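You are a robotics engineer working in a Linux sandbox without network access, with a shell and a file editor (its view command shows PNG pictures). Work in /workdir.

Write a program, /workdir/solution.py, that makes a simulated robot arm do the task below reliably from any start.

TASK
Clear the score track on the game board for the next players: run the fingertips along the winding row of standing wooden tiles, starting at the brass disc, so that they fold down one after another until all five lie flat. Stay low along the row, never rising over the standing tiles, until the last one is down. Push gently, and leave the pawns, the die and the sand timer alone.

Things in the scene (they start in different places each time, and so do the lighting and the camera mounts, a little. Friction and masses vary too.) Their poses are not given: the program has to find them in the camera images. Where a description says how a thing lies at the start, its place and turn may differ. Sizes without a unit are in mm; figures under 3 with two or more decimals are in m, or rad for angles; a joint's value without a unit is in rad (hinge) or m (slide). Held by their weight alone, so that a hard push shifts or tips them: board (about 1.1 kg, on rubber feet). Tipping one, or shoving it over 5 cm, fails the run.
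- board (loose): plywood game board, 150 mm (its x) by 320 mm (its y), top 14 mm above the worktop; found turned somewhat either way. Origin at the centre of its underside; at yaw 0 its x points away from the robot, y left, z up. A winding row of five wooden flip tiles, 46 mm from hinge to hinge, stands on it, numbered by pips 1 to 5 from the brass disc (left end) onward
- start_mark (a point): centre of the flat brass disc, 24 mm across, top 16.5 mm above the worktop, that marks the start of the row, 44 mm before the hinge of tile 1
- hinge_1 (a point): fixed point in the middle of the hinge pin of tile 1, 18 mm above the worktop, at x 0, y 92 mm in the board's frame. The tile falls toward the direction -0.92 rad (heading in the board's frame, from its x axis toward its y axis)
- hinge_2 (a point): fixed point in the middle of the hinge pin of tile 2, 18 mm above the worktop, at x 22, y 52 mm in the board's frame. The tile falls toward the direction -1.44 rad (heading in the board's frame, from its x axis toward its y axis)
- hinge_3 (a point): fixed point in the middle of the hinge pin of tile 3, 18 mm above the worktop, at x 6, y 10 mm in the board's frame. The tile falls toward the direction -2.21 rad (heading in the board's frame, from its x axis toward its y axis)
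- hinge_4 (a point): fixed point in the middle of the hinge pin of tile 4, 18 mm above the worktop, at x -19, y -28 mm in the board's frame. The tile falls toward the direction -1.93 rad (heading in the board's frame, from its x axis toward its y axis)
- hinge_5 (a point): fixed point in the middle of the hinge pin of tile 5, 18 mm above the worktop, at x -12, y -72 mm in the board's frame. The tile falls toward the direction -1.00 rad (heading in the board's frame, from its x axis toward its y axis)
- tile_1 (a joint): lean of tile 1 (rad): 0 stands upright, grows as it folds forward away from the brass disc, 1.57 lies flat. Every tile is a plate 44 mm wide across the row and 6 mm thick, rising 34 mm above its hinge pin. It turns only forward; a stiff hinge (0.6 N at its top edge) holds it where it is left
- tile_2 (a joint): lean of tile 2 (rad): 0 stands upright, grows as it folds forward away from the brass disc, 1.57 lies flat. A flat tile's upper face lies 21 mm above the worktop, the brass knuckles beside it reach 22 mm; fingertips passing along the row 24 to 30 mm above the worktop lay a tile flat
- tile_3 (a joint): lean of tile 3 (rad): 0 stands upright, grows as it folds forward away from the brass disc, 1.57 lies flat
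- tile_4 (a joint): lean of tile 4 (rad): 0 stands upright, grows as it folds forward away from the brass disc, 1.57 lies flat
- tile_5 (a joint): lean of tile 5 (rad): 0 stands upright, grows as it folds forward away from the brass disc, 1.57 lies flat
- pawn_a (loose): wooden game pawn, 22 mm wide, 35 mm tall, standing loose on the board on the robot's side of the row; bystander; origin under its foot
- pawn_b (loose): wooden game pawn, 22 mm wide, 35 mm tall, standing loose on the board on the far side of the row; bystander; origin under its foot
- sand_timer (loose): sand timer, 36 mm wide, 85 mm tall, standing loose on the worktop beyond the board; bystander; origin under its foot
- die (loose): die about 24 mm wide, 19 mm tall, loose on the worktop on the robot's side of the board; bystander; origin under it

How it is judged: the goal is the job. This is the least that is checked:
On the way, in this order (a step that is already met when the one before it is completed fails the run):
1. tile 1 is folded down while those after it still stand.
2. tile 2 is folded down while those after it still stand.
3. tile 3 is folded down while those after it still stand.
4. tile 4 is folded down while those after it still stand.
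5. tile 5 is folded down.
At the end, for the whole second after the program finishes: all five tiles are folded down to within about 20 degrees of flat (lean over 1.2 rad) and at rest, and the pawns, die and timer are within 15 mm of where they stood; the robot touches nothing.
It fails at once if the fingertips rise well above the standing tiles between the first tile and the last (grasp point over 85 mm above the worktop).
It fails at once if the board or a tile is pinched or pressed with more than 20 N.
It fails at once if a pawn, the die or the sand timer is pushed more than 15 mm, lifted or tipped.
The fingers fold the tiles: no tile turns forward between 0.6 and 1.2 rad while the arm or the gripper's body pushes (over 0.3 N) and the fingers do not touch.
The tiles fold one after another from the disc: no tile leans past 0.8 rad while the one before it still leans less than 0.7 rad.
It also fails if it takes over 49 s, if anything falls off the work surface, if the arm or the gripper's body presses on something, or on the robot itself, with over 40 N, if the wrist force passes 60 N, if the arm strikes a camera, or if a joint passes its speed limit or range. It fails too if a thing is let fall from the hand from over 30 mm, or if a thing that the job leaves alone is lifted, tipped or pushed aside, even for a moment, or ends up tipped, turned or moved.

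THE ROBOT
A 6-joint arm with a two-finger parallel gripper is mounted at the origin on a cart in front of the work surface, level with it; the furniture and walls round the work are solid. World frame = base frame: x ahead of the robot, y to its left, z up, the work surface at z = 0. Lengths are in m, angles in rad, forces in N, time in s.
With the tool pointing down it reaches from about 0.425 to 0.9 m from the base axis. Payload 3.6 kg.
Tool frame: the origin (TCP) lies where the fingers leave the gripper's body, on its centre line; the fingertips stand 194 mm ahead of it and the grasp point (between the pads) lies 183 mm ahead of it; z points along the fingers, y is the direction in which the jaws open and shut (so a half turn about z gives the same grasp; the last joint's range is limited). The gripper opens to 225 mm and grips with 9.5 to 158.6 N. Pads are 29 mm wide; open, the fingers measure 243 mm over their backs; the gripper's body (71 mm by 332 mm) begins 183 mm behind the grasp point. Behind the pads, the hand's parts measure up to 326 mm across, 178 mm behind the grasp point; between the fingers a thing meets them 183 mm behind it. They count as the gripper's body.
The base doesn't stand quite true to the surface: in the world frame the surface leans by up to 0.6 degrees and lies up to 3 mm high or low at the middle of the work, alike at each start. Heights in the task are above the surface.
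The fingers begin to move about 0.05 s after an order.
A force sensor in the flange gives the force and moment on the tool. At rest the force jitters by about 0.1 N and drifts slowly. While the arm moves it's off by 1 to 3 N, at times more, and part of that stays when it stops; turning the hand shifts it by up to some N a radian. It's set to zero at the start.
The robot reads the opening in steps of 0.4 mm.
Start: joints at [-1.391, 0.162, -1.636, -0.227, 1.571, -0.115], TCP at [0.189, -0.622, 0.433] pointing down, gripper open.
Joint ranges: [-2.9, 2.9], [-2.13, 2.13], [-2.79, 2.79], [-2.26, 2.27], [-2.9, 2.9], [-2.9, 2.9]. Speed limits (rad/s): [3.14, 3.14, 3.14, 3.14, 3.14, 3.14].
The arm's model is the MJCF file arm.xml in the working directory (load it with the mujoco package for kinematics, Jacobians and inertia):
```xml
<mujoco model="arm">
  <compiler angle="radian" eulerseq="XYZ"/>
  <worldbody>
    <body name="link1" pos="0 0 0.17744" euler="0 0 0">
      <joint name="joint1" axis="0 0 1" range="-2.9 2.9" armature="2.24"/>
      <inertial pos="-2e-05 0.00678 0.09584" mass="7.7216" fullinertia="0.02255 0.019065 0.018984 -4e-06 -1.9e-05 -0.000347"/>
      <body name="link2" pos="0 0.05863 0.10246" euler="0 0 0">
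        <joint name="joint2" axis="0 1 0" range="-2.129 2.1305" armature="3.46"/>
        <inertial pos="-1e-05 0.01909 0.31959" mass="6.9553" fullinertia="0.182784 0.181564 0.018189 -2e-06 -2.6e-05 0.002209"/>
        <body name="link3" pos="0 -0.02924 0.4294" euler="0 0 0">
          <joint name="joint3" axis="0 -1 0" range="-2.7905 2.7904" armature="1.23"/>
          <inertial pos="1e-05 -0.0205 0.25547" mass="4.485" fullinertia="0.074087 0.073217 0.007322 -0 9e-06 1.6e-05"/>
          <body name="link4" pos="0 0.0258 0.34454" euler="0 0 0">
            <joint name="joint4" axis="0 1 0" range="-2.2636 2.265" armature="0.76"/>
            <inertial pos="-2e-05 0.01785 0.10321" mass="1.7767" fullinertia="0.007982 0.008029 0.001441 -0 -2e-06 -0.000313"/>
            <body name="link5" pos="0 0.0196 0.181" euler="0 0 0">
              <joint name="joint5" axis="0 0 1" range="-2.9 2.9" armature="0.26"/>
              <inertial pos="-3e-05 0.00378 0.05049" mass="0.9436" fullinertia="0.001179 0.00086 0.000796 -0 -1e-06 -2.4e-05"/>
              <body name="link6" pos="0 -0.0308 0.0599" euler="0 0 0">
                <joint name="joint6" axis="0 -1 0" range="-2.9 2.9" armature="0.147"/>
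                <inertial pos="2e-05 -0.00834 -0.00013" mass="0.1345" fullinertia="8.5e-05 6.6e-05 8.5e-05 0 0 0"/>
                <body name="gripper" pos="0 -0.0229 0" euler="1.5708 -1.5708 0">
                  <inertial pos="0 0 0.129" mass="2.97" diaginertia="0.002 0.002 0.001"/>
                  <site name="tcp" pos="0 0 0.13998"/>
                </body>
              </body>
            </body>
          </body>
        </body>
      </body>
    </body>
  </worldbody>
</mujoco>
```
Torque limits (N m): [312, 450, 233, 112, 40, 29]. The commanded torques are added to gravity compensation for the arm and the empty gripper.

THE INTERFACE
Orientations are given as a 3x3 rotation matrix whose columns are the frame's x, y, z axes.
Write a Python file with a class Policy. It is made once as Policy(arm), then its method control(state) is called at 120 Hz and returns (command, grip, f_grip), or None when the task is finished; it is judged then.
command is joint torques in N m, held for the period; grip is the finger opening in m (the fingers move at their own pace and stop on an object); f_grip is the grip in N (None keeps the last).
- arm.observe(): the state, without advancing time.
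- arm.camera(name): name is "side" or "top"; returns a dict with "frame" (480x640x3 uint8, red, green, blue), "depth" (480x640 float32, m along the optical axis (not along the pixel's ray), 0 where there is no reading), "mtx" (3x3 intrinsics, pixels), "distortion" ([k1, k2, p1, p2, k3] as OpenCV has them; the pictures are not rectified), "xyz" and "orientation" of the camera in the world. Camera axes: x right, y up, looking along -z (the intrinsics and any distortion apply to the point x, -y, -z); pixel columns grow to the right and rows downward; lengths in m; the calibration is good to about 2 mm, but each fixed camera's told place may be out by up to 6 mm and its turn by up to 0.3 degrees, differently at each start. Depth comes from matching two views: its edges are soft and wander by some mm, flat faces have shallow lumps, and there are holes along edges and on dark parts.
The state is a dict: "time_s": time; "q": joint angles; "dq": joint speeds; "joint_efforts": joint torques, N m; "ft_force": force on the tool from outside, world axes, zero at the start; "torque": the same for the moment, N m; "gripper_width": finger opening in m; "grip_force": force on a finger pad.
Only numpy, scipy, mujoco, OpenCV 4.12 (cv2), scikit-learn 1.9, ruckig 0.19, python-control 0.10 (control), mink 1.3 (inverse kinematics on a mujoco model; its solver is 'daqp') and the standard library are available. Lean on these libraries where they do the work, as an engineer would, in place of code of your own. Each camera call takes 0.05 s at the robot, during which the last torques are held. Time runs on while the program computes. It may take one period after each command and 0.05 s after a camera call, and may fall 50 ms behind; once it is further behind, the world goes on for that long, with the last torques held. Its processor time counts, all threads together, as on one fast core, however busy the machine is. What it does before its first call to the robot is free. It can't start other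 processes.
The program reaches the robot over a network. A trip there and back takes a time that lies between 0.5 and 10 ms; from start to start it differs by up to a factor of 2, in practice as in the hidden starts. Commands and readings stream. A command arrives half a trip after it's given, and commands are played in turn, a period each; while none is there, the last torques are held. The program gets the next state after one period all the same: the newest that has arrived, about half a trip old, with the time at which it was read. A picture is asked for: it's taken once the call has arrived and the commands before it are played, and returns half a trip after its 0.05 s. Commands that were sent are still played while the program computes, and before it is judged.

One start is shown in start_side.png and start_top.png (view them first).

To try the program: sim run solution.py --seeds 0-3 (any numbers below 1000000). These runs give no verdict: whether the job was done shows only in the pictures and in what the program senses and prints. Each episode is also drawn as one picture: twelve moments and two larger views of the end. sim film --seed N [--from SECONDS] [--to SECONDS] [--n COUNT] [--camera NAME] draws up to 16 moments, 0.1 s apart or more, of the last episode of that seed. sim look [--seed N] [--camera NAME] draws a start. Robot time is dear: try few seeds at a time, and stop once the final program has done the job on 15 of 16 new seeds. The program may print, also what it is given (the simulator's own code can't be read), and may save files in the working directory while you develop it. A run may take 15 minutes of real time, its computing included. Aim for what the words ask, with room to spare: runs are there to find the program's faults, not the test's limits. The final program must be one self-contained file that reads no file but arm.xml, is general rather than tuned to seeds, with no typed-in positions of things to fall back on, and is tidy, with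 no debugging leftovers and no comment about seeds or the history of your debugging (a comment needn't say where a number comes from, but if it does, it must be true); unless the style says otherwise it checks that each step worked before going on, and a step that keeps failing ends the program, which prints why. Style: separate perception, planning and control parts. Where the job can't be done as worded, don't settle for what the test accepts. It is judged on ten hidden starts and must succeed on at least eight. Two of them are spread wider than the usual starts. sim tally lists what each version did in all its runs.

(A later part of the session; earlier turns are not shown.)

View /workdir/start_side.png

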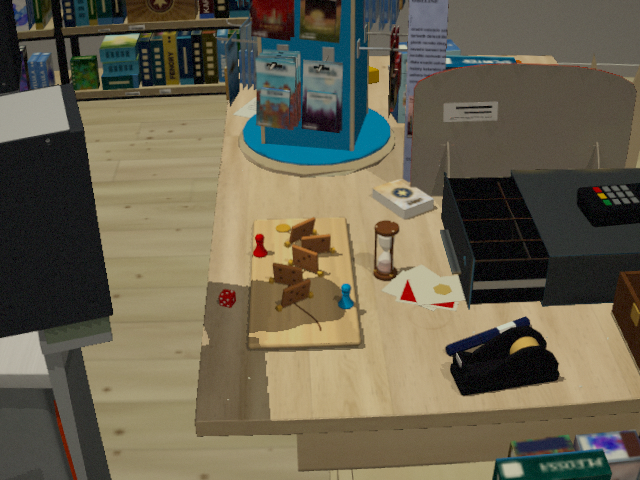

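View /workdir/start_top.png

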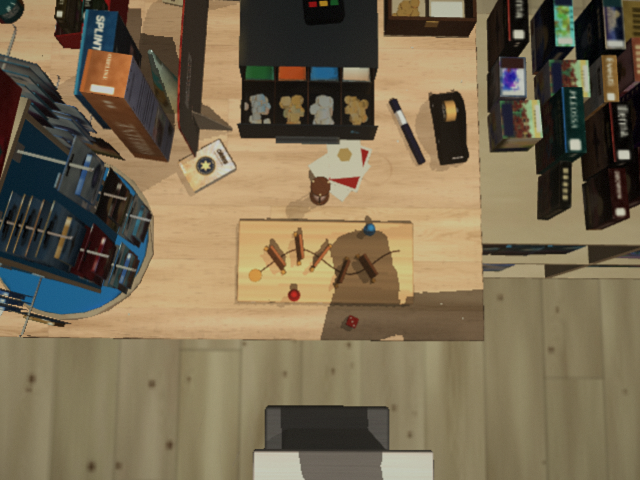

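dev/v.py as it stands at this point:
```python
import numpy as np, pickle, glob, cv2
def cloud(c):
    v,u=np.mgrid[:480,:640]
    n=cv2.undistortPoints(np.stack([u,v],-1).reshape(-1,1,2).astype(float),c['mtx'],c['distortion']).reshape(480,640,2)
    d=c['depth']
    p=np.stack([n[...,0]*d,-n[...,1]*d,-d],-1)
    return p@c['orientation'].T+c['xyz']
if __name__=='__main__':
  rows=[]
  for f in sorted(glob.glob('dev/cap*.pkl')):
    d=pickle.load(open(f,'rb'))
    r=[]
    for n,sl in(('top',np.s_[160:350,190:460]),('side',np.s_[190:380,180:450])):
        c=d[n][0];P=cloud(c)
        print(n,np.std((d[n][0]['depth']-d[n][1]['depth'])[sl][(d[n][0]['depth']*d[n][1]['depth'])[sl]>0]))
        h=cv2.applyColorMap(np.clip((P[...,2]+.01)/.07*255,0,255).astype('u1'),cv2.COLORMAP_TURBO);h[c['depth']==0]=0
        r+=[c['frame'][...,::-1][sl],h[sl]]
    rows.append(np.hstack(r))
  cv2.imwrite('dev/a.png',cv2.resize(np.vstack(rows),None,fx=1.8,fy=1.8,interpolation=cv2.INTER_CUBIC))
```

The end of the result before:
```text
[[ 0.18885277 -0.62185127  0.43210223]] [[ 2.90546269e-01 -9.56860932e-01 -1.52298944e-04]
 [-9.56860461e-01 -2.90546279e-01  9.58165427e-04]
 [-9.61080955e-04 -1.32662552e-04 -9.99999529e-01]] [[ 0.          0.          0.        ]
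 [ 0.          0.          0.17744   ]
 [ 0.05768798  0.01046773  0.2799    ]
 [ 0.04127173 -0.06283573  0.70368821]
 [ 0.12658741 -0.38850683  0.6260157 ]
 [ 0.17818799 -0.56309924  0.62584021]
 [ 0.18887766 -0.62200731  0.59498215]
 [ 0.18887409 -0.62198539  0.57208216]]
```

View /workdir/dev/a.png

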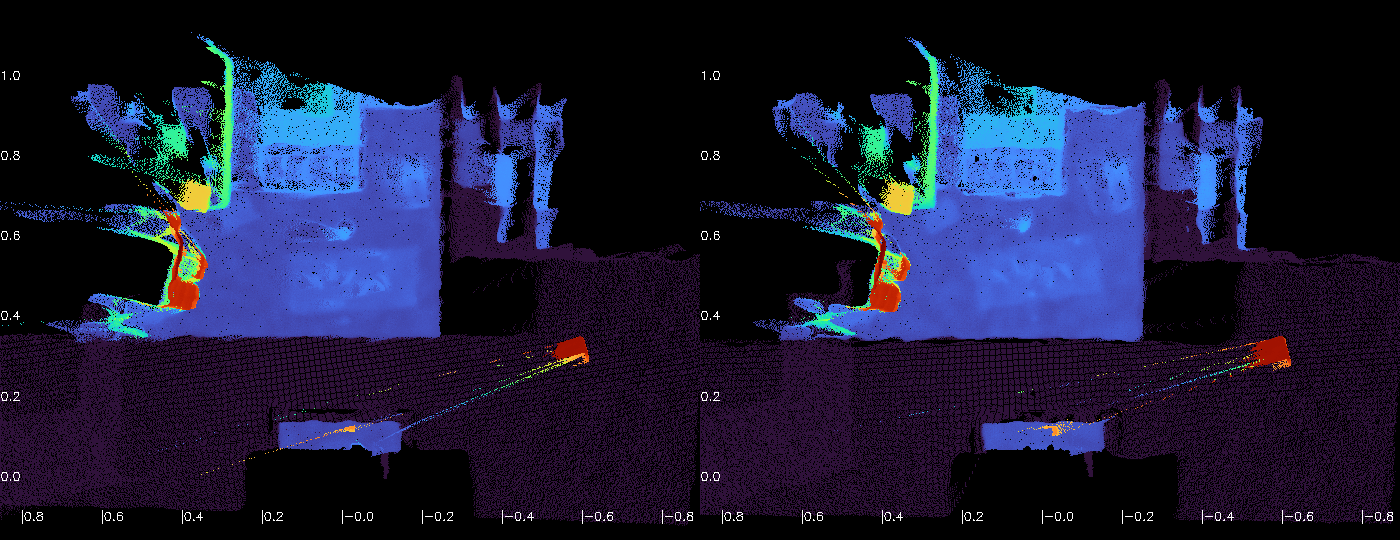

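```bash
cd /workdir; cat > dev/v3.py <<'E'
import sys; sys.path.insert(0,'dev')
from v import *
rows=[]
for f in sorted(glob.glob('dev/cap*.pkl')):
    d=pickle.load(open(f,'rb'))
    r=[]
    for n,sl in(('top',np.s_[175:325,240:480]),('side',np.s_[215:365,220:400])):
        F=np.mean([c['frame'] for c in d[n]],0)
        g=np.log((F[...,0]+2)/(F[...,1]+2))
        h=cv2.applyColorMap(np.clip(g/.8*255,0,255).astype('u1'),cv2.COLORMAP_TURBO)
        r+=[F.astype('u1')[...,::-1][sl],h[sl]]
    rows.append(np.hstack(r))
cv2.imwrite('dev/a.png',cv2.resize(np.vstack(rows),None,fx=2.3,fy=2.3,interpolation=cv2.INTER_NEAREST))
E
python3 dev/v3.py
```

View /workdir/dev/a.png

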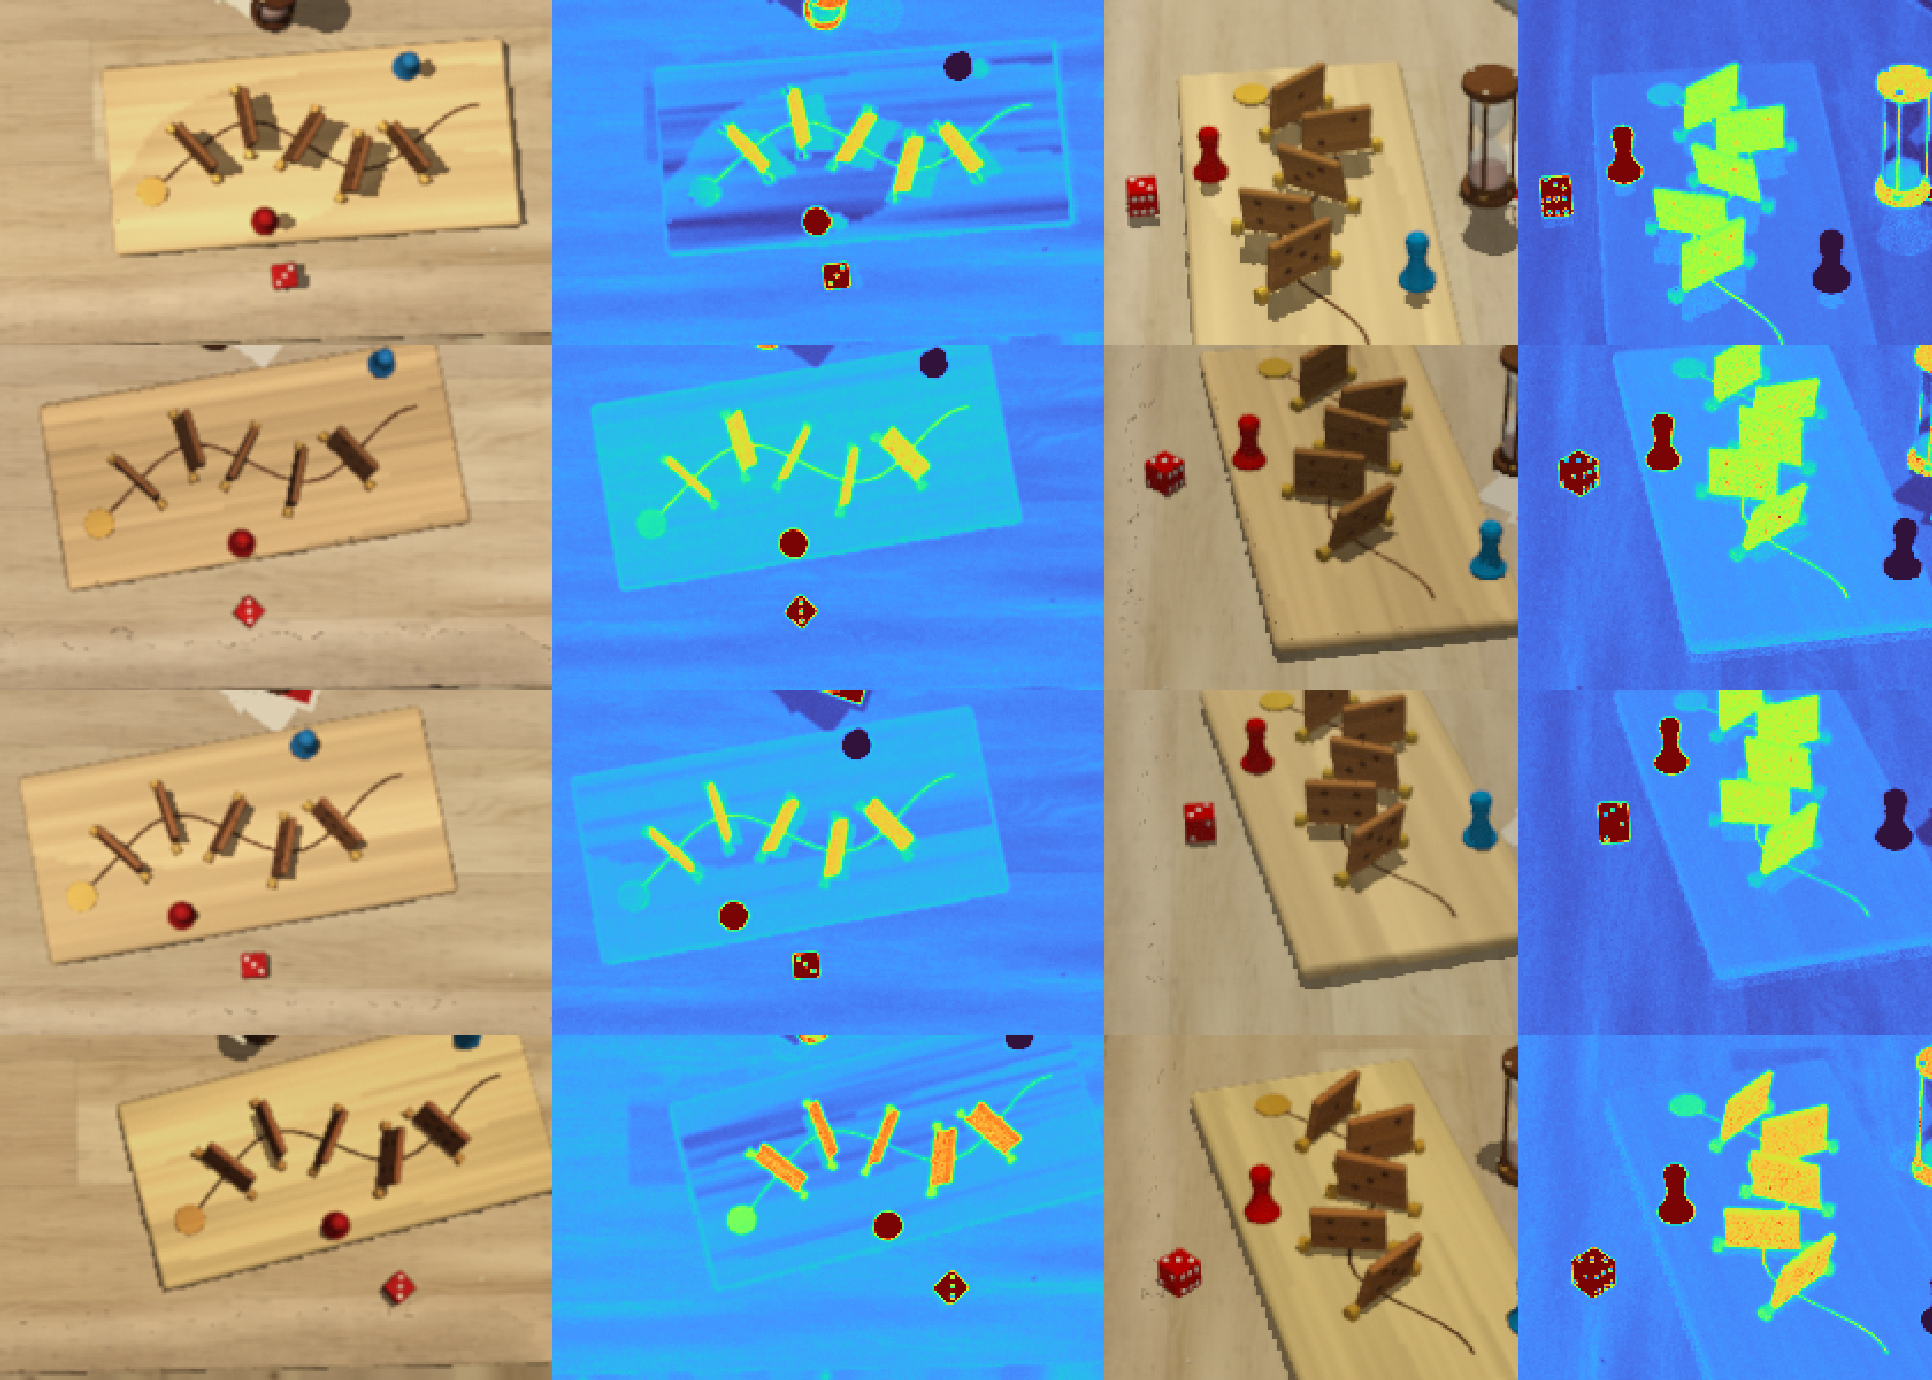

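```bash
cd /workdir; cat > solution.py <<'E'
"""Fold the five flip tiles of the score track with the closed fingertips.

Perception finds the board by fitting the tiles' silhouettes in both cameras, planning lays a
smooth low path from the brass disc along the row, and control tracks it with joint torques.
The cameras cannot give the board's height closely enough, so the fingertips feel for it.
"""
import itertools
from collections import deque
from dataclasses import dataclass

import cv2
import mink
import mujoco
import numpy as np
from ruckig import InputParameter, Ruckig, Trajectory
from scipy.interpolate import CubicHermiteSpline, CubicSpline
from scipy.optimize import least_squares
from scipy.spatial.transform import Rotation

DT = 1 / 120
TIME_LIMIT = 49.0

# The board, in its own frame; heights are above the worktop.
BOARD_HALF = np.array([0.075, 0.160])
BOARD_TOP = 0.014
DISC_TOP = 0.0165
HINGE_HEIGHT = 0.018
HINGES = np.array([[0, 92], [22, 52], [6, 10], [-19, -28], [-12, -72]]) / 1000
HEADINGS = np.array([-0.92, -1.44, -2.21, -1.93, -1.00])
FALLS = np.column_stack([np.cos(HEADINGS), np.sin(HEADINGS)])
DISC = HINGES[0] - 0.044 * FALLS[0]
TILE_WIDTH, TILE_THICKNESS, TILE_LENGTH = 0.044, 0.006, 0.034
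PAWN_RADIUS, PAWN_HEIGHT = 0.011, 0.035
UPRIGHT = np.zeros(len(HINGES))

# The hand.
TIP_AHEAD = 0.194                         # TCP to fingertips
TIP_HALF = np.array([0.0145, 0.009])      # closed fingertips, along tool x and y
GRIP_FORCE = 15.0


class Failure(Exception):
    """A step did not work; the message says why."""


@dataclass
class Board:
    """The board's pose: its origin in the world and its turn about the vertical."""
    origin: np.ndarray
    yaw: float

    @property
    def rotation(self):
        c, s = np.cos(self.yaw), np.sin(self.yaw)
        return np.array([[c, -s, 0], [s, c, 0], [0, 0, 1]])

    def to_world(self, points):
        return np.asarray(points) @ self.rotation.T + self.origin


# ---------------------------------------------------------------------------------------------
# Perception
# ---------------------------------------------------------------------------------------------

TILE_REDNESS = 0.3        # how much redder a tile is than the plywood, roughly
MIN_MATCH = 0.45          # correlation with the row's pattern
MAX_MISFIT = 0.35         # unexplained share of the tiles' silhouette
MAX_DISAGREEMENT = 0.035  # between the two cameras' board positions


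class View:
    """One camera's picture as redness, log(R/G), which shadows hardly change."""

    def __init__(self, shots):
        rgb = np.mean([shot["frame"] for shot in shots], axis=0, dtype=np.float32) + 2
        self.redness = np.log(rgb[..., 0] / rgb[..., 1])
        shot = shots[-1]
        self.depth = shot["depth"]
        self.position = np.asarray(shot["xyz"])
        self.axes = np.asarray(shot["orientation"]) * [1, -1, -1]
        self.mtx, self.distortion = shot["mtx"], shot["distortion"]

    def project(self, points):
        """Pixel coordinates of world points."""
        local = (points.reshape(-1, 3) - self.position) @ self.axes
        pixels, _ = cv2.projectPoints(local, np.zeros(3), np.zeros(3), self.mtx, self.distortion)
        return pixels.reshape(points.shape[:-1] + (2,)).astype(np.float32)

    def sample(self, grid):
        """Redness seen at a 2-D grid of world points."""
        return cv2.remap(self.redness, self.project(grid), None, cv2.INTER_LINEAR,
                         borderMode=cv2.BORDER_REPLICATE)

    def outline_mask(self, points):
        """The pixels covered by the convex hull of world points."""
        mask = np.zeros(self.redness.shape, np.uint8)
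        cv2.fillConvexPoly(mask, cv2.convexHull(self.project(points).round().astype(np.int32)), 1)
        return mask > 0


def level_grid(xs, ys, z):
    return np.stack(np.broadcast_arrays(xs[:, None], ys[None, :], z), axis=-1)


def tile_corners(leans):
    """The eight corners of each tile in the board's frame."""
    box = np.array(list(itertools.product((-TILE_WIDTH / 2, TILE_WIDTH / 2),
                                          (-TILE_THICKNESS / 2, TILE_THICKNESS / 2),
                                          (0, TILE_LENGTH))))
    across, thick, along = box.T
    cos, sin = np.cos(leans)[:, None], np.sin(leans)[:, None]
    forward = thick * cos + along * sin
    x = HINGES[:, :1] + forward * FALLS[:, :1] - across * FALLS[:, 1:]
    y = HINGES[:, 1:] + forward * FALLS[:, 1:] + across * FALLS[:, :1]
    return np.stack([x, y, HINGE_HEIGHT + along * cos - thick * sin], axis=-1)


def search_row(view):
    """A rough board pose: match the row's pattern over the reachable worktop, seen from above."""
    cell, half = 0.003, np.array([22, 42])
    xs, ys = np.arange(0.2, 0.95, cell), np.arange(-0.55, 0.55, cell)
    plan = view.sample(level_grid(xs, ys, HINGE_HEIGHT + TILE_LENGTH / 2))
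    background = cv2.medianBlur(np.clip(plan * 200 + 50, 0, 255).astype(np.uint8), 21)
    excess = plan - (background.astype(np.float32) - 50) / 200
    plan = cv2.GaussianBlur(np.clip(excess, 0, TILE_REDNESS), None, 1)
    best = (-1, None)
    for yaw in np.arange(-1.0, 1.01, 0.05):
        pattern = np.zeros(2 * half + 1, np.float32)
        for corners in Board(np.zeros(3), yaw).to_world(tile_corners(UPRIGHT)):
            cells = (corners[:, :2] / cell + half)[:, ::-1]
            cv2.fillConvexPoly(pattern, cv2.convexHull((cells * 16).astype(np.int32)), 1, shift=4)
        scores = cv2.matchTemplate(plan, cv2.GaussianBlur(pattern, None, 1), cv2.TM_CCOEFF_NORMED)
        _, score, _, (col, row) = cv2.minMaxLoc(scores)
        if score > best[0]:
            best = (score, Board(np.array([xs[row + half[0]], ys[col + half[1]], 0]), yaw))
    if best[0] < MIN_MATCH:
        raise Failure(f"no row of standing tiles in view (best match {best[0]:.2f})")
    return best[1]


class Silhouette:
    """Compares the tile-coloured pixels round the row with the outline of modelled tiles."""

    def __init__(self, view, board, margin, hidden=None):
        self.view = view
        extent = np.concatenate([tile_corners(UPRIGHT + lean) for lean in (0, 0.8, 1.57)])
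        region = view.outline_mask(board.to_world(extent.reshape(-1, 3))).astype(np.uint8)
        region = cv2.dilate(region, np.ones((2 * margin + 1,) * 2, np.uint8)) > 0
        if hidden is not None:
            region &= ~hidden
        if region.sum() < 500:
            raise Failure("the row is out of the camera's sight")
        excess = view.redness - np.percentile(view.redness[region], 30)
        painted = (excess > 2.5 * TILE_REDNESS) | (excess < -TILE_REDNESS)
        region &= cv2.dilate(painted.astype(np.uint8), np.ones((3, 3), np.uint8)) == 0
        excess = excess[region]
        tiles = excess[excess > 0.6 * TILE_REDNESS]
        if len(tiles) < 50:
            raise Failure("no tiles where the row should be")
        self.seen = np.clip((excess / np.median(tiles) - 0.25) / 0.6, 0, 1)
        self.pixels = np.argwhere(region)[:, ::-1].T.astype(np.float32)

    def covers(self, board, leans, blur):
        """For each tile, how far it covers each pixel, 0 to 1."""
        result = []
        for corners in self.view.project(board.to_world(tile_corners(leans))):
            hull = cv2.convexHull(corners)[:, 0]
            edges = np.roll(hull, -1, axis=0) - hull
            normals = edges[:, ::-1] * np.float32([1, -1])
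            normals /= np.linalg.norm(normals, axis=1, keepdims=True)
            outside = (normals @ self.pixels - (normals * hull).sum(1, keepdims=True)).max(0)
            result.append(np.clip(0.5 - outside / blur, 0, 1))
        return np.array(result)

    def residual(self, board, leans, blur):
        return (self.covers(board, leans, blur).max(0) - self.seen).astype(float)

    def misfit(self, board, leans):
        return np.sum(self.residual(board, leans, 1.5) ** 2) / np.sum(self.seen ** 2)


def fit_row(view, guess):
    """The board's pose as one camera sees it, with the tiles standing."""
    def pose(p):
        return Board(guess.origin + [(p[0] - 1) / 10, (p[1] - 1) / 10, 0], guess.yaw + p[2] - 1)

    silhouette = Silhouette(view, guess, margin=14)
    p = np.ones(3)
    for blur in (10, 4, 1.5):
        p = least_squares(lambda p: silhouette.residual(pose(p), UPRIGHT, blur), p,
                          diff_step=2e-3, xtol=1e-3, max_nfev=15).x
    misfit = silhouette.misfit(pose(p), UPRIGHT)
    if misfit > MAX_MISFIT:
        raise Failure(f"the picture does not fit five standing tiles (misfit {misfit:.2f})")
    return pose(p)


def fuse(views, boards):
    """Intersect the cameras' lines of sight, knowing that the worktop lies near z = 0."""
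    sight_error, worktop_error = 0.005, 0.0025
    if np.linalg.norm(boards[0].origin - boards[1].origin) > MAX_DISAGREEMENT:
        raise Failure("the cameras disagree about where the board is")
    information, weighted = np.diag([0, 0, worktop_error ** -2]), np.zeros(3)
    for view, board in zip(views, boards):
        ray = board.origin - view.position
        weight = (np.eye(3) - np.outer(ray, ray) / (ray @ ray)) / sight_error ** 2
        information, weighted = information + weight, weighted + weight @ board.origin
    return Board(np.linalg.solve(information, weighted), np.mean([b.yaw for b in boards]))


def find_pawns(view, board):
    """Centres, in the board's frame, of the painted things that stand on it."""
    cell = 0.002
    xs, ys = (np.arange(-h, h, cell) for h in BOARD_HALF + 0.005)
    plan = view.sample(board.to_world(level_grid(xs, ys, BOARD_TOP + PAWN_HEIGHT / 3)))
    excess = plan - np.median(plan)
    painted = (excess > 2.5 * TILE_REDNESS) | (excess < -TILE_REDNESS)
    _, _, stats, centres = cv2.connectedComponentsWithStats(painted.astype(np.uint8))
    large = stats[1:, cv2.CC_STAT_AREA] * cell ** 2 > PAWN_RADIUS ** 2
    return centres[1:][large][:, ::-1] * cell + [xs[0], ys[0]]
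E
cat > dev/t.py <<'E'
import sys,time; sys.path[:0]=['.','dev']
import pickle,glob
from solution import *
np.set_printoptions(precision=4,suppress=True)
rows=[]
for f in sorted(glob.glob('dev/cap*.pkl')):
    d=pickle.load(open(f,'rb'));t=time.process_time()
    V=[View(d[n][:2]) for n in('top','side')]
    g=search_row(V[0]);t1=time.process_time()
    a=fit_row(V[0],g);b=fit_row(V[1],a);F=fuse(V,[a,b]);P=find_pawns(V[0],a)
    print(t1-t,time.process_time()-t1,g,a,b,F,P,[Silhouette(v,B,14).misfit(B,UPRIGHT) for v,B in zip(V,(a,b))],sep='\n  ')
    r=[]
    for v,B,n in zip(V,(a,b),('top','side')):
        c=v.project(B.origin[None])[0].astype(int)
        im=cv2.resize(d[n][0]['frame'][...,::-1],None,fx=4,fy=4)
        for p in v.project(B.to_world(tile_corners(UPRIGHT))): cv2.polylines(im,[cv2.convexHull((p*4+1.5).astype('i4'))],1,(0,255,0))
        cv2.circle(im,tuple((v.project(B.to_world([[*DISC,DISC_TOP]]))[0]*4+1.5).astype(int)),3,(255,0,0))
        r.append(im[c[1]*4-280:c[1]*4+200,c[0]*4-350:c[0]*4+350][:,:] )
    rows.append(np.hstack(r))
cv2.imwrite('dev/a.png',np.vstack(rows[:4]))
E
python3 dev/t.py
```

View /workdir/dev/a.png

```text
0.0889706400000001
  0.17647465000000007
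  Board(origin=array([ 0.5  , -0.037,  0.   ]), yaw=np.float64(0.05000000000000093))
  Board(origin=array([ 0.5004, -0.0373,  0.    ]), yaw=np.float64(0.05298437013568802))
  Board(origin=array([ 0.4977, -0.027 ,  0.    ]), yaw=np.float64(0.05368476478687101))
  Board(origin=array([ 0.4989, -0.0347,  0.0009]), yaw=np.float64(0.053334567461279514))
  [[-0.0573  0.0451]
 [ 0.0558 -0.0775]]
  [np.float64(0.24905549668990737), np.float64(0.1818845678377483)]
0.32527295
  0.14523770999999996
  Board(origin=array([0.524, 0.008, 0.   ]), yaw=np.float64(0.15000000000000102))
  Board(origin=array([0.5225, 0.0077, 0.    ]), yaw=np.float64(0.18645697767202085))
  Board(origin=array([0.5249, 0.0089, 0.    ]), yaw=np.float64(0.1646107135848085))
  Board(origin=array([0.5237, 0.008 , 0.0001]), yaw=np.float64(0.17553384562841468))
  [[-0.0629  0.0249]
 [ 0.0554 -0.1121]]
  [np.float64(0.3074231033689791), np.float64(0.18150917358151344)]
0.2898791100000002
  0.14300588999999997
  Board(origin=array([0.521, 0.032, 0.   ]), yaw=np.float64(0.20000000000000107))
  Board(origin=array([0.5212, 0.0333, 0.    ]), yaw=np.float64(0.20769475059477127))
  Board(origin=array([0.5156, 0.0382, 0.    ]), yaw=np.float64(0.19985290036232728))
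  Board(origin=array([0.5182, 0.0345, 0.0005]), yaw=np.float64(0.20377382547854928))
  [[-0.0545  0.0582]
 [ 0.057  -0.0623]]
  [np.float64(0.22733082512922825), np.float64(0.11068164596862415)]
0.2895881100000004
  0.18895291999999975
  Board(origin=array([ 0.512, -0.064,  0.   ]), yaw=np.float64(0.2500000000000011))
  Board(origin=array([ 0.5123, -0.0633,  0.    ]), yaw=np.float64(0.24913407945253763))
  Board(origin=array([ 0.519 , -0.0724,  0.    ]), yaw=np.float64(0.23742206845593605))
  Board(origin=array([ 0.5158, -0.0657, -0.0008]), yaw=np.float64(0.24327807395423684))
  [[-0.0607  0.0243]
 [ 0.0553 -0.1154]]
  [np.float64(0.2956737666462836), np.float64(0.30174785444537144)]
```

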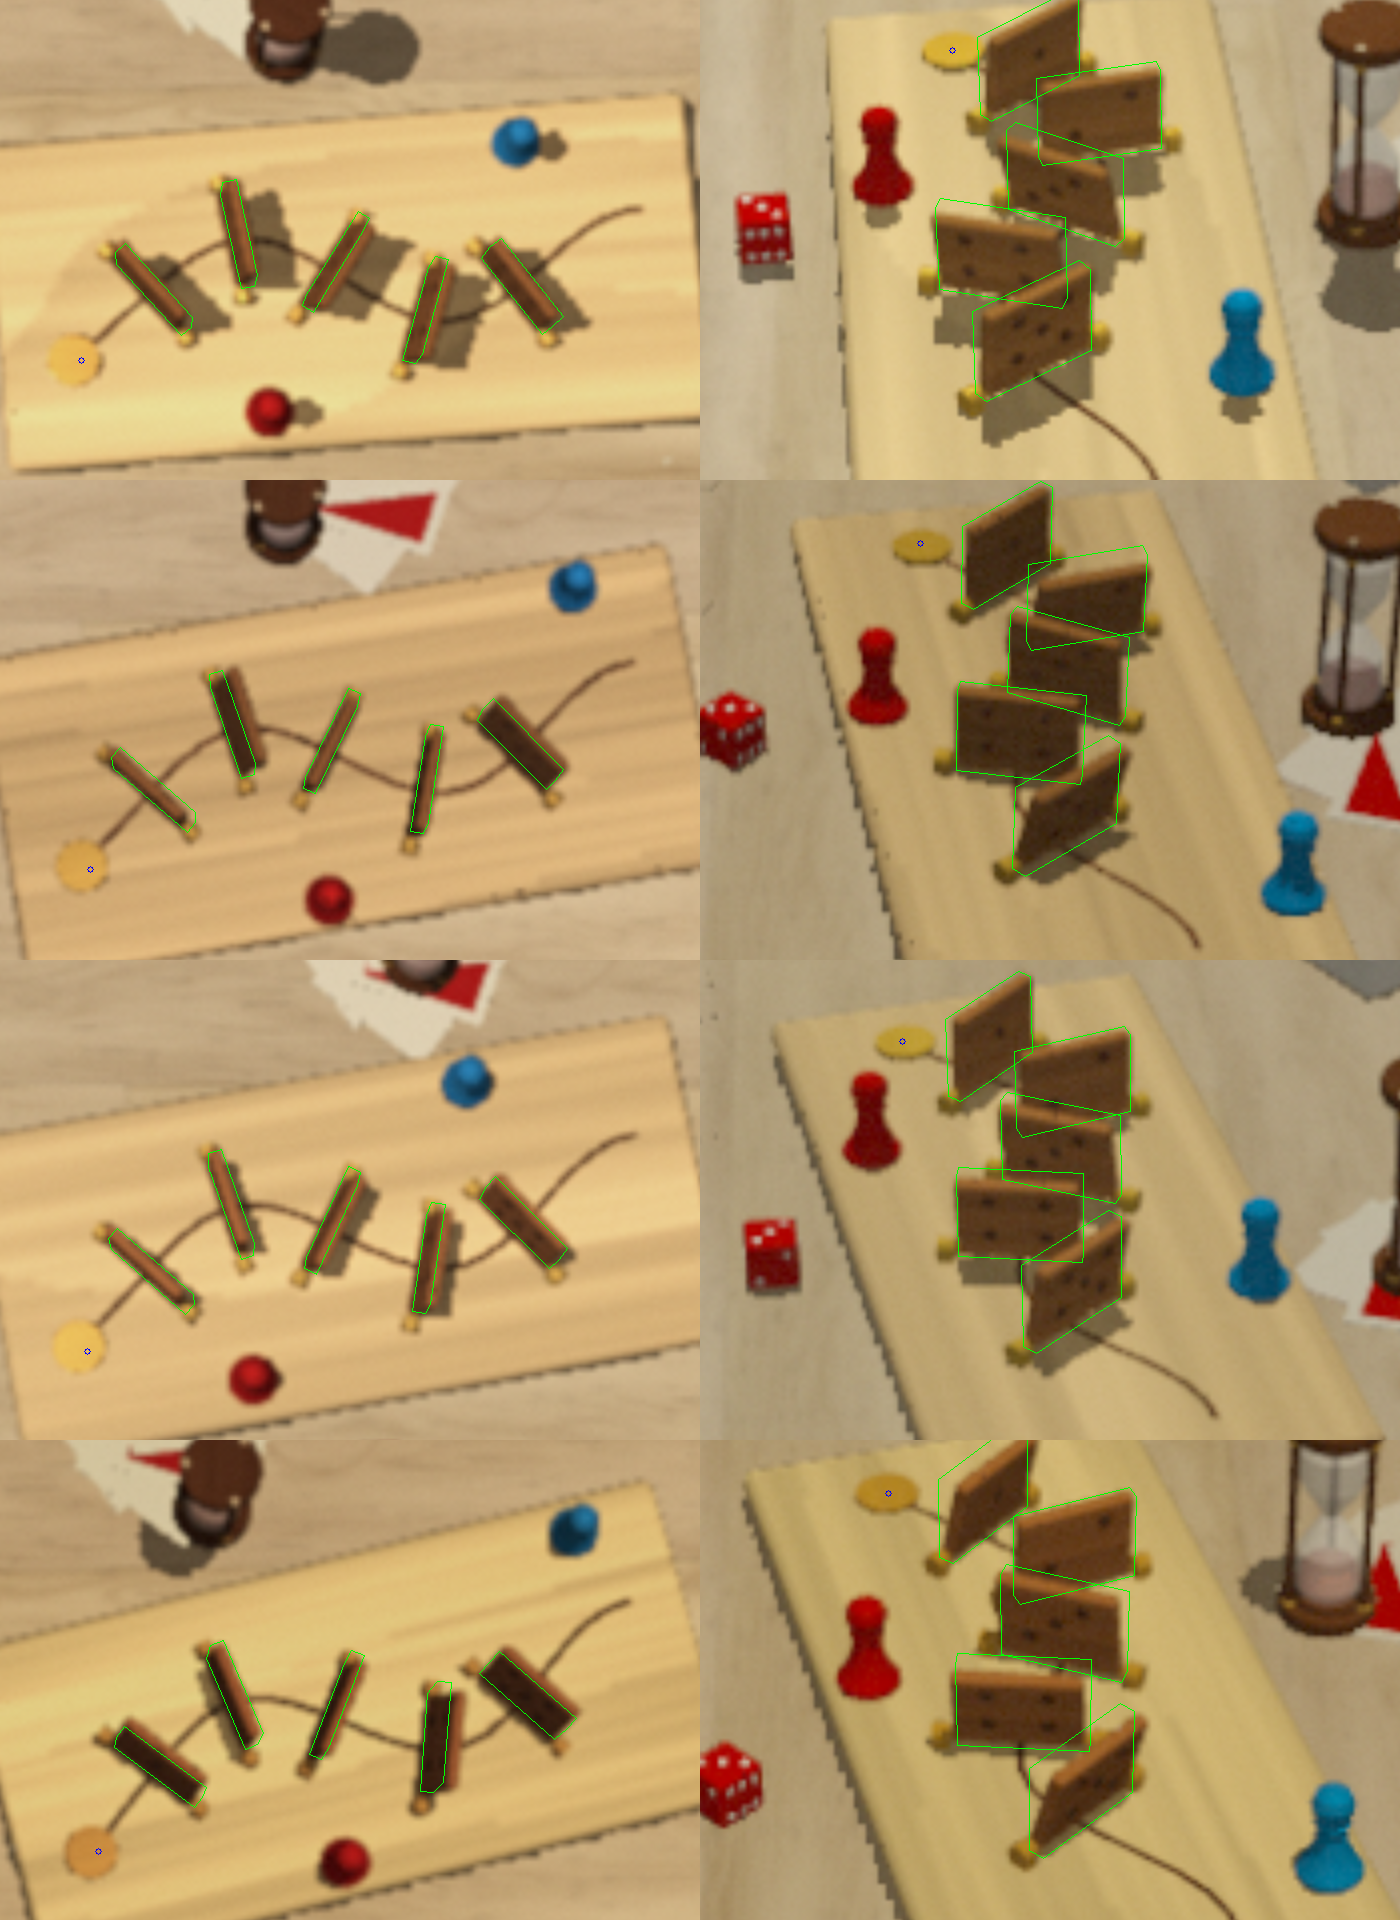

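```bash
cd /workdir; python3 - <<'E'
s=open('solution.py').read()
a=s.index('    def misfit(self');b=s.index('def fuse(')
s=s[:a]+'''    def misfit(self, board, leans):
        """The unexplained share of the silhouette, counted on and next to the modelled tiles."""
        near = self.covers(board, leans, 12).max(0) > 0
        model = self.covers(board, leans, 1.5).max(0)
        return np.sum((model - self.seen)[near] ** 2) / max(np.sum(model ** 2), 1)


def fit_row(view, guess):
    """The board's pose as one camera sees it; the standing tiles may lean a little."""
    def unpack(p):
        shift = np.append(p[:2] - 1, 0) / 10
        return Board(guess.origin + shift, guess.yaw + p[2] - 1), 4 * (p[3:] - 1)

    def residual(p, blur):
        board, leans = unpack(p)
        return np.append(silhouette.residual(board, leans, blur), blur * (leans - 0.1))

    silhouette = Silhouette(view, guess, margin=14)
    p = np.ones(3 + len(HINGES))          # offset and scaled so that one relative step suits all
    for blur in (10, 4, 1.5):
        p = least_squares(residual, p, args=(blur,), diff_step=2e-3, xtol=5e-4, max_nfev=12).x
    board, leans = unpack(p)
    misfit = silhouette.misfit(board, leans)
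    if misfit > MAX_MISFIT:
        raise Failure(f"the picture does not fit five standing tiles (misfit {misfit:.2f})")
    return board, leans


'''+s[b:]
s=s.replace("DT = 1 / 120\n","cv2.setNumThreads(1)\n\nDT = 1 / 120\n")
s+='''

# ---------------------------------------------------------------------------------------------
# Planning
# ---------------------------------------------------------------------------------------------

SWEEP_HEIGHT = 0.0255     # of the fingertips above the worktop
HOVER = 0.012             # above the expected surface, where feeling for it begins
TRAVEL_HEIGHT = 0.110     # clears the tiles, the pawns and the timer
PAWN_CLEARANCE = 0.018    # wanted between the fingertips and a pawn
MAX_SWERVE = 0.008        # from the row's centre line, to win that clearance


def hand_rotation(board):
    """Fingers down and jaws across the row, which keeps the wide body from the row's ends."""
    return board.rotation @ np.array([[0, -1, 0], [-1, 0, 0], [0, 0, -1]])


def pawn_gap(point, pawn):
    """Free space between the fingertips at a board point and a pawn."""
    return np.linalg.norm(np.maximum(np.abs(point - pawn) - TIP_HALF[::-1], 0)) - PAWN_RADIUS


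def touch_spot(pawns):
    """Bare board beyond tile 5, as far from the pawns as may be."""
    spots = [np.array([x, -0.128]) for x in (-0.02, -0.01, 0, 0.01, 0.02)]
    return max(spots, key=lambda s: min([pawn_gap(s, p) for p in pawns], default=0))


def row_points(pawns):
    """Board points from the disc through the hinges to the edge of the last tile, laid flat."""
    knots = np.vstack([DISC, HINGES, HINGES[-1] + (TILE_LENGTH + 0.004) * FALLS[-1]])
    lengths = np.append(0, np.cumsum(np.linalg.norm(np.diff(knots, axis=0), axis=1)))
    curve = CubicHermiteSpline(lengths, knots, np.vstack([FALLS[0], FALLS, FALLS[-1]]))
    points = curve(np.linspace(0, lengths[-1], 18))
    for point, pawn in itertools.product(points[1:], pawns):
        point[0] += np.sign(point[0] - pawn[0]) * np.clip(
            PAWN_CLEARANCE - pawn_gap(point, pawn), 0, MAX_SWERVE)
        if pawn_gap(point, pawn) < 0:
            raise Failure("a pawn stands in the fingers' way along the row")
    return points


class Surface:
    """Turns board points and heights above the worktop into world points."""

    def __init__(self, board):
        self.board = board
        self.level = np.array([0.0, board.origin[2]])     # worktop z, linear in the board's y

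    def point(self, xy, height):
        world = self.board.to_world([xy[0], xy[1], 0])
        world[2] = np.polyval(self.level, xy[1]) + height
        return world

    def calibrate(self, touches):
        """Set the level from one or two touches, each the board's y and the worktop's z there."""
        ys, zs = np.transpose(touches)
        self.level = np.polyfit(ys, zs, 1) if len(touches) > 1 else np.array([0.0, zs[0]])


def timed_path(points, start_rotation, end_rotation, speed, acceleration):
    """Fingertip poses, one per period, along a spline through the points, from rest to rest."""
    points = np.asarray(points)
    steps = np.maximum(np.linalg.norm(np.diff(points, axis=0), axis=1), 1e-6)
    lengths = np.append(0, np.cumsum(steps))
    limits, profile = InputParameter(1), Trajectory(1)
    limits.current_position, limits.target_position = [0.0], [lengths[-1]]
    limits.max_velocity, limits.max_acceleration = [speed], [acceleration]
    limits.max_jerk = [4 * acceleration]
    Ruckig(1).calculate(limits, profile)
    curve = CubicSpline(lengths, points, bc_type="natural")
    turn = Rotation.from_matrix(end_rotation @ start_rotation.T).as_rotvec()
    for t in np.arange(DT, profile.duration + DT, DT):
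        s = profile.at_time(min(t, profile.duration))[0][0]
        yield curve(s), Rotation.from_rotvec(turn * s / lengths[-1]).as_matrix() @ start_rotation


# ---------------------------------------------------------------------------------------------
# Control
# ---------------------------------------------------------------------------------------------

class Servo:
    """Tracks fingertip poses: inverse kinematics, then joint PID with inertia feed-forward."""

    KP = np.array([3000.0, 4000.0, 2200.0, 800.0, 250.0, 90.0])
    KD = np.array([150.0, 200.0, 100.0, 36.0, 12.0, 4.5])
    KI = 5 * KP
    INTEGRAL_LIMIT = np.array([15.0, 20.0, 15.0, 8.0, 4.0, 3.0])
    TORQUE_LIMIT = 0.6 * np.array([312, 450, 233, 112, 40, 29])

    def __init__(self):
        self.model = mujoco.MjModel.from_xml_path("arm.xml")
        self.model.opt.gravity[:] = 0
        self.data = mujoco.MjData(self.model)
        self.ik = mink.Configuration(self.model)
        self.task = mink.FrameTask("tcp", "site", position_cost=1.0, orientation_cost=0.5)
        self.limits = [mink.ConfigurationLimit(self.model, min_distance_from_limits=0.03)]
        self.integral = np.zeros(6)
        self.q = self.dq = self.tip = self.rotation = None

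    def reset(self, q):
        """Take the given joint angles as the set point."""
        self.q, self.dq = q.copy(), np.zeros(6)
        self.ik.update(q)
        self.tip, self.rotation = self.tip_pose(q)

    def tip_pose(self, q):
        self.data.qpos[:] = q
        mujoco.mj_kinematics(self.model, self.data)
        site = self.data.site("tcp")
        rotation = site.xmat.reshape(3, 3).copy()
        return site.xpos + TIP_AHEAD * rotation[:, 2], rotation

    def step(self, state, tip, rotation):
        """Joint torques that carry the fingertips to this period's pose."""
        self.tip, self.rotation = tip, rotation
        self.task.set_target(mink.SE3.from_rotation_and_translation(
            mink.SO3.from_matrix(rotation), tip - TIP_AHEAD * rotation[:, 2]))
        dq = mink.solve_ik(self.ik, [self.task], DT, "daqp", damping=1e-8, limits=self.limits)
        self.ik.integrate_inplace(dq, DT)

        self.data.qpos[:], self.data.qvel[:], self.data.qacc[:] = self.q, dq, (dq - self.dq) / DT
        mujoco.mj_inverse(self.model, self.data)
        error = self.q - self.dq * DT - state["q"]
        self.integral = np.clip(self.integral + self.KI * error * DT,
                                -self.INTEGRAL_LIMIT, self.INTEGRAL_LIMIT)
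        torque = (self.data.qfrc_inverse + self.KP * error + self.KD * (self.dq - state["dq"])
                  + self.integral)
        self.q, self.dq = self.ik.q, dq
        return np.clip(torque, -self.TORQUE_LIMIT, self.TORQUE_LIMIT)
'''
open('solution.py','w').write(s)
t=open('dev/t.py').read()
t=t.replace("a=fit_row(V[0],g);b=fit_row(V[1],a)","a,la=fit_row(V[0],g);b,lb=fit_row(V[1],a)").replace("F,P,[Silhouette(v,B,14).misfit(B,UPRIGHT) for v,B in zip(V,(a,b))]","la,lb,F,P,[Silhouette(v,B,14).misfit(B,l) for v,B,l in zip(V,(a,b),(la,lb))],[min(pawn_gap(x,p) for x in row_points(P)) for p in P]")
open('dev/t.py','w').write(t)
E
python3 dev/t.py
cat > dev/k.py <<'E'
import sys,time; sys.path[:0]=['.','dev']
from solution import *
np.set_printoptions(precision=3,suppress=True,linewidth=150)
for x,y,yaw in[(.5,-.13,0),(.4,0,.4),(.44,.1,-.5),(.6,-.2,.5)]:
    s=Servo();s.reset(np.array([-1.391, 0.162, -1.636, -0.227, 1.571, -0.115]))
    R=hand_rotation(Board(np.zeros(3),yaw));t=time.process_time();n=0;vm=0
    for p,r in timed_path([s.tip,[x,y,.03]],s.rotation,R,.25,.5):
        s.step({'q':s.q,'dq':s.dq},p,r);n+=1;vm=np.maximum(vm,abs(s.dq))
    print(s.q,vm,s.tip_pose(s.q)[0],(time.process_time()-t)/n,n*DT)
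    M=np.zeros((6,6));mujoco.mj_fullM(s.model,M,s.data.qM) if hasattr(s.data,'qM') else mujoco.mj_fullM(s.model,s.data,M)
    print(np.diag(M),np.linalg.eigvals(np.linalg.solve(M,np.diag(s.KD))),np.sqrt(np.linalg.eigvals(np.linalg.solve(M,np.diag(s.KP)))))
E
python3 dev/k.py
```

```text
0.11105810000000016
  1.07664907
  Board(origin=array([ 0.5  , -0.037,  0.   ]), yaw=np.float64(0.05000000000000093))
  Board(origin=array([ 0.5013, -0.0355,  0.    ]), yaw=np.float64(0.05332583463738727))
  Board(origin=array([ 0.4979, -0.0233,  0.    ]), yaw=np.float64(0.06446838052042003))
  [0.0447 0.0909 0.2198 0.1909 0.0391]
  [0.1952 0.2174 0.2897 0.3088 0.0852]
  Board(origin=array([ 0.4994, -0.0325,  0.0011]), yaw=np.float64(0.05889710757890365))
  [[-0.0587  0.0436]
 [ 0.0548 -0.0789]]
  [np.float32(0.058395393), np.float32(0.055495825)]
  [np.float64(0.044794156076873065), np.float64(0.027767521845088173)]
0.28089980999999975
  0.7853684700000003
  Board(origin=array([0.524, 0.008, 0.   ]), yaw=np.float64(0.15000000000000102))
  Board(origin=array([0.5221, 0.0087, 0.    ]), yaw=np.float64(0.16375836079220485))
  Board(origin=array([0.524, 0.012, 0.   ]), yaw=np.float64(0.16476568717004314))
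  [-0.0724  0.1947  0.0487  0.0345  0.166 ]
  [0.1245 0.376  0.1439 0.1278 0.2566]
  Board(origin=array([0.523 , 0.0094, 0.0002]), yaw=np.float64(0.164262023981124))
  [[-0.0628  0.0226]
 [ 0.0582 -0.112 ]]
  [np.float32(0.074303135), np.float32(0.0749405)]
  [np.float64(0.03648305926997), np.float64(0.02963693342964226)]
0.30858459000000016
  0.9247308500000004
  Board(origin=array([0.521, 0.032, 0.   ]), yaw=np.float64(0.20000000000000107))
  Board(origin=array([0.5221, 0.0347, 0.    ]), yaw=np.float64(0.18832337000824895))
  Board(origin=array([0.5153, 0.0412, 0.    ]), yaw=np.float64(0.20120330232964756))
  [-0.0416 -0.0129  0.1624  0.1529  0.093 ]
  [0.1236 0.1381 0.2399 0.2421 0.1895]
  Board(origin=array([0.5185, 0.0362, 0.0006]), yaw=np.float64(0.19476333616894825))
  [[-0.0568  0.056 ]
 [ 0.057  -0.0623]]
  [np.float32(0.05127818), np.float32(0.05475646)]
  [np.float64(0.04008617934682546), np.float64(0.03690879311373735)]
0.3293568899999997
  0.77892136
  Board(origin=array([ 0.512, -0.064,  0.   ]), yaw=np.float64(0.2500000000000011))
  Board(origin=array([ 0.5116, -0.0621,  0.    ]), yaw=np.float64(0.23561333316425226))
  Board(origin=array([ 0.5176, -0.0681,  0.    ]), yaw=np.float64(0.23784522948052755))
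  [ 0.1323 -0.006   0.0726  0.2126  0.1858]
  [0.3139 0.1879 0.201  0.3548 0.3174]
  Board(origin=array([ 0.5147, -0.0638, -0.0006]), yaw=np.float64(0.2367292813223899))
  [[-0.0605  0.0222]
 [ 0.0572 -0.116 ]]
  [np.float32(0.07973045), np.float32(0.07099104)]
  [np.float64(0.034382336594709406), np.float64(0.028672594009663755)]
[-0.4    0.179 -2.365 -0.973  1.571  1.171] [0.481 0.299 0.524 0.345 0.    0.6  ] [ 0.5  -0.13  0.03] 0.00010953276485788149 3.225
Traceback (most recent call last):
  File "/workdir/dev/k.py", line 10, in <module>
    M=np.zeros((6,6));mujoco.mj_fullM(s.model,M,s.data.qM) if hasattr(s.data,'qM') else mujoco.mj_fullM(s.model,s.data,M)
                      ~~~~~~~~~~~~~~~^^^^^^^^^^^^^^^^^^^^^
TypeError: mj_fullM(): incompatible function arguments. The following argument types are supported:
    1. (m: mujoco._structs.MjModel, d: mujoco._structs.MjData, dst: typing.Annotated[numpy.typing.NDArray[numpy.float64], "[m, n]", "flags.writeable", "flags.c_contiguous"]) -> None

Invoked with: <mujoco._structs.MjModel object at 0x7f49904ec770>, array([[0., 0., 0., 0., 0., 0.],
       [0., 0., 0., 0., 0., 0.],
       [0., 0., 0., 0., 0., 0.],
       [0., 0., 0., 0., 0., 0.],
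       [0., 0., 0., 0., 0., 0.],
       [0., 0., 0., 0., 0., 0.]]), array([ 3.932,  6.211, -0.195,  3.404, -1.066, -0.172,  1.12 , -0.738,  0.596,  0.041,  0.362,  0.   , -0.   ,  0.   ,  0.278,  0.148, -0.   ,
       -0.   ,  0.   ,  0.   , -0.001])
```

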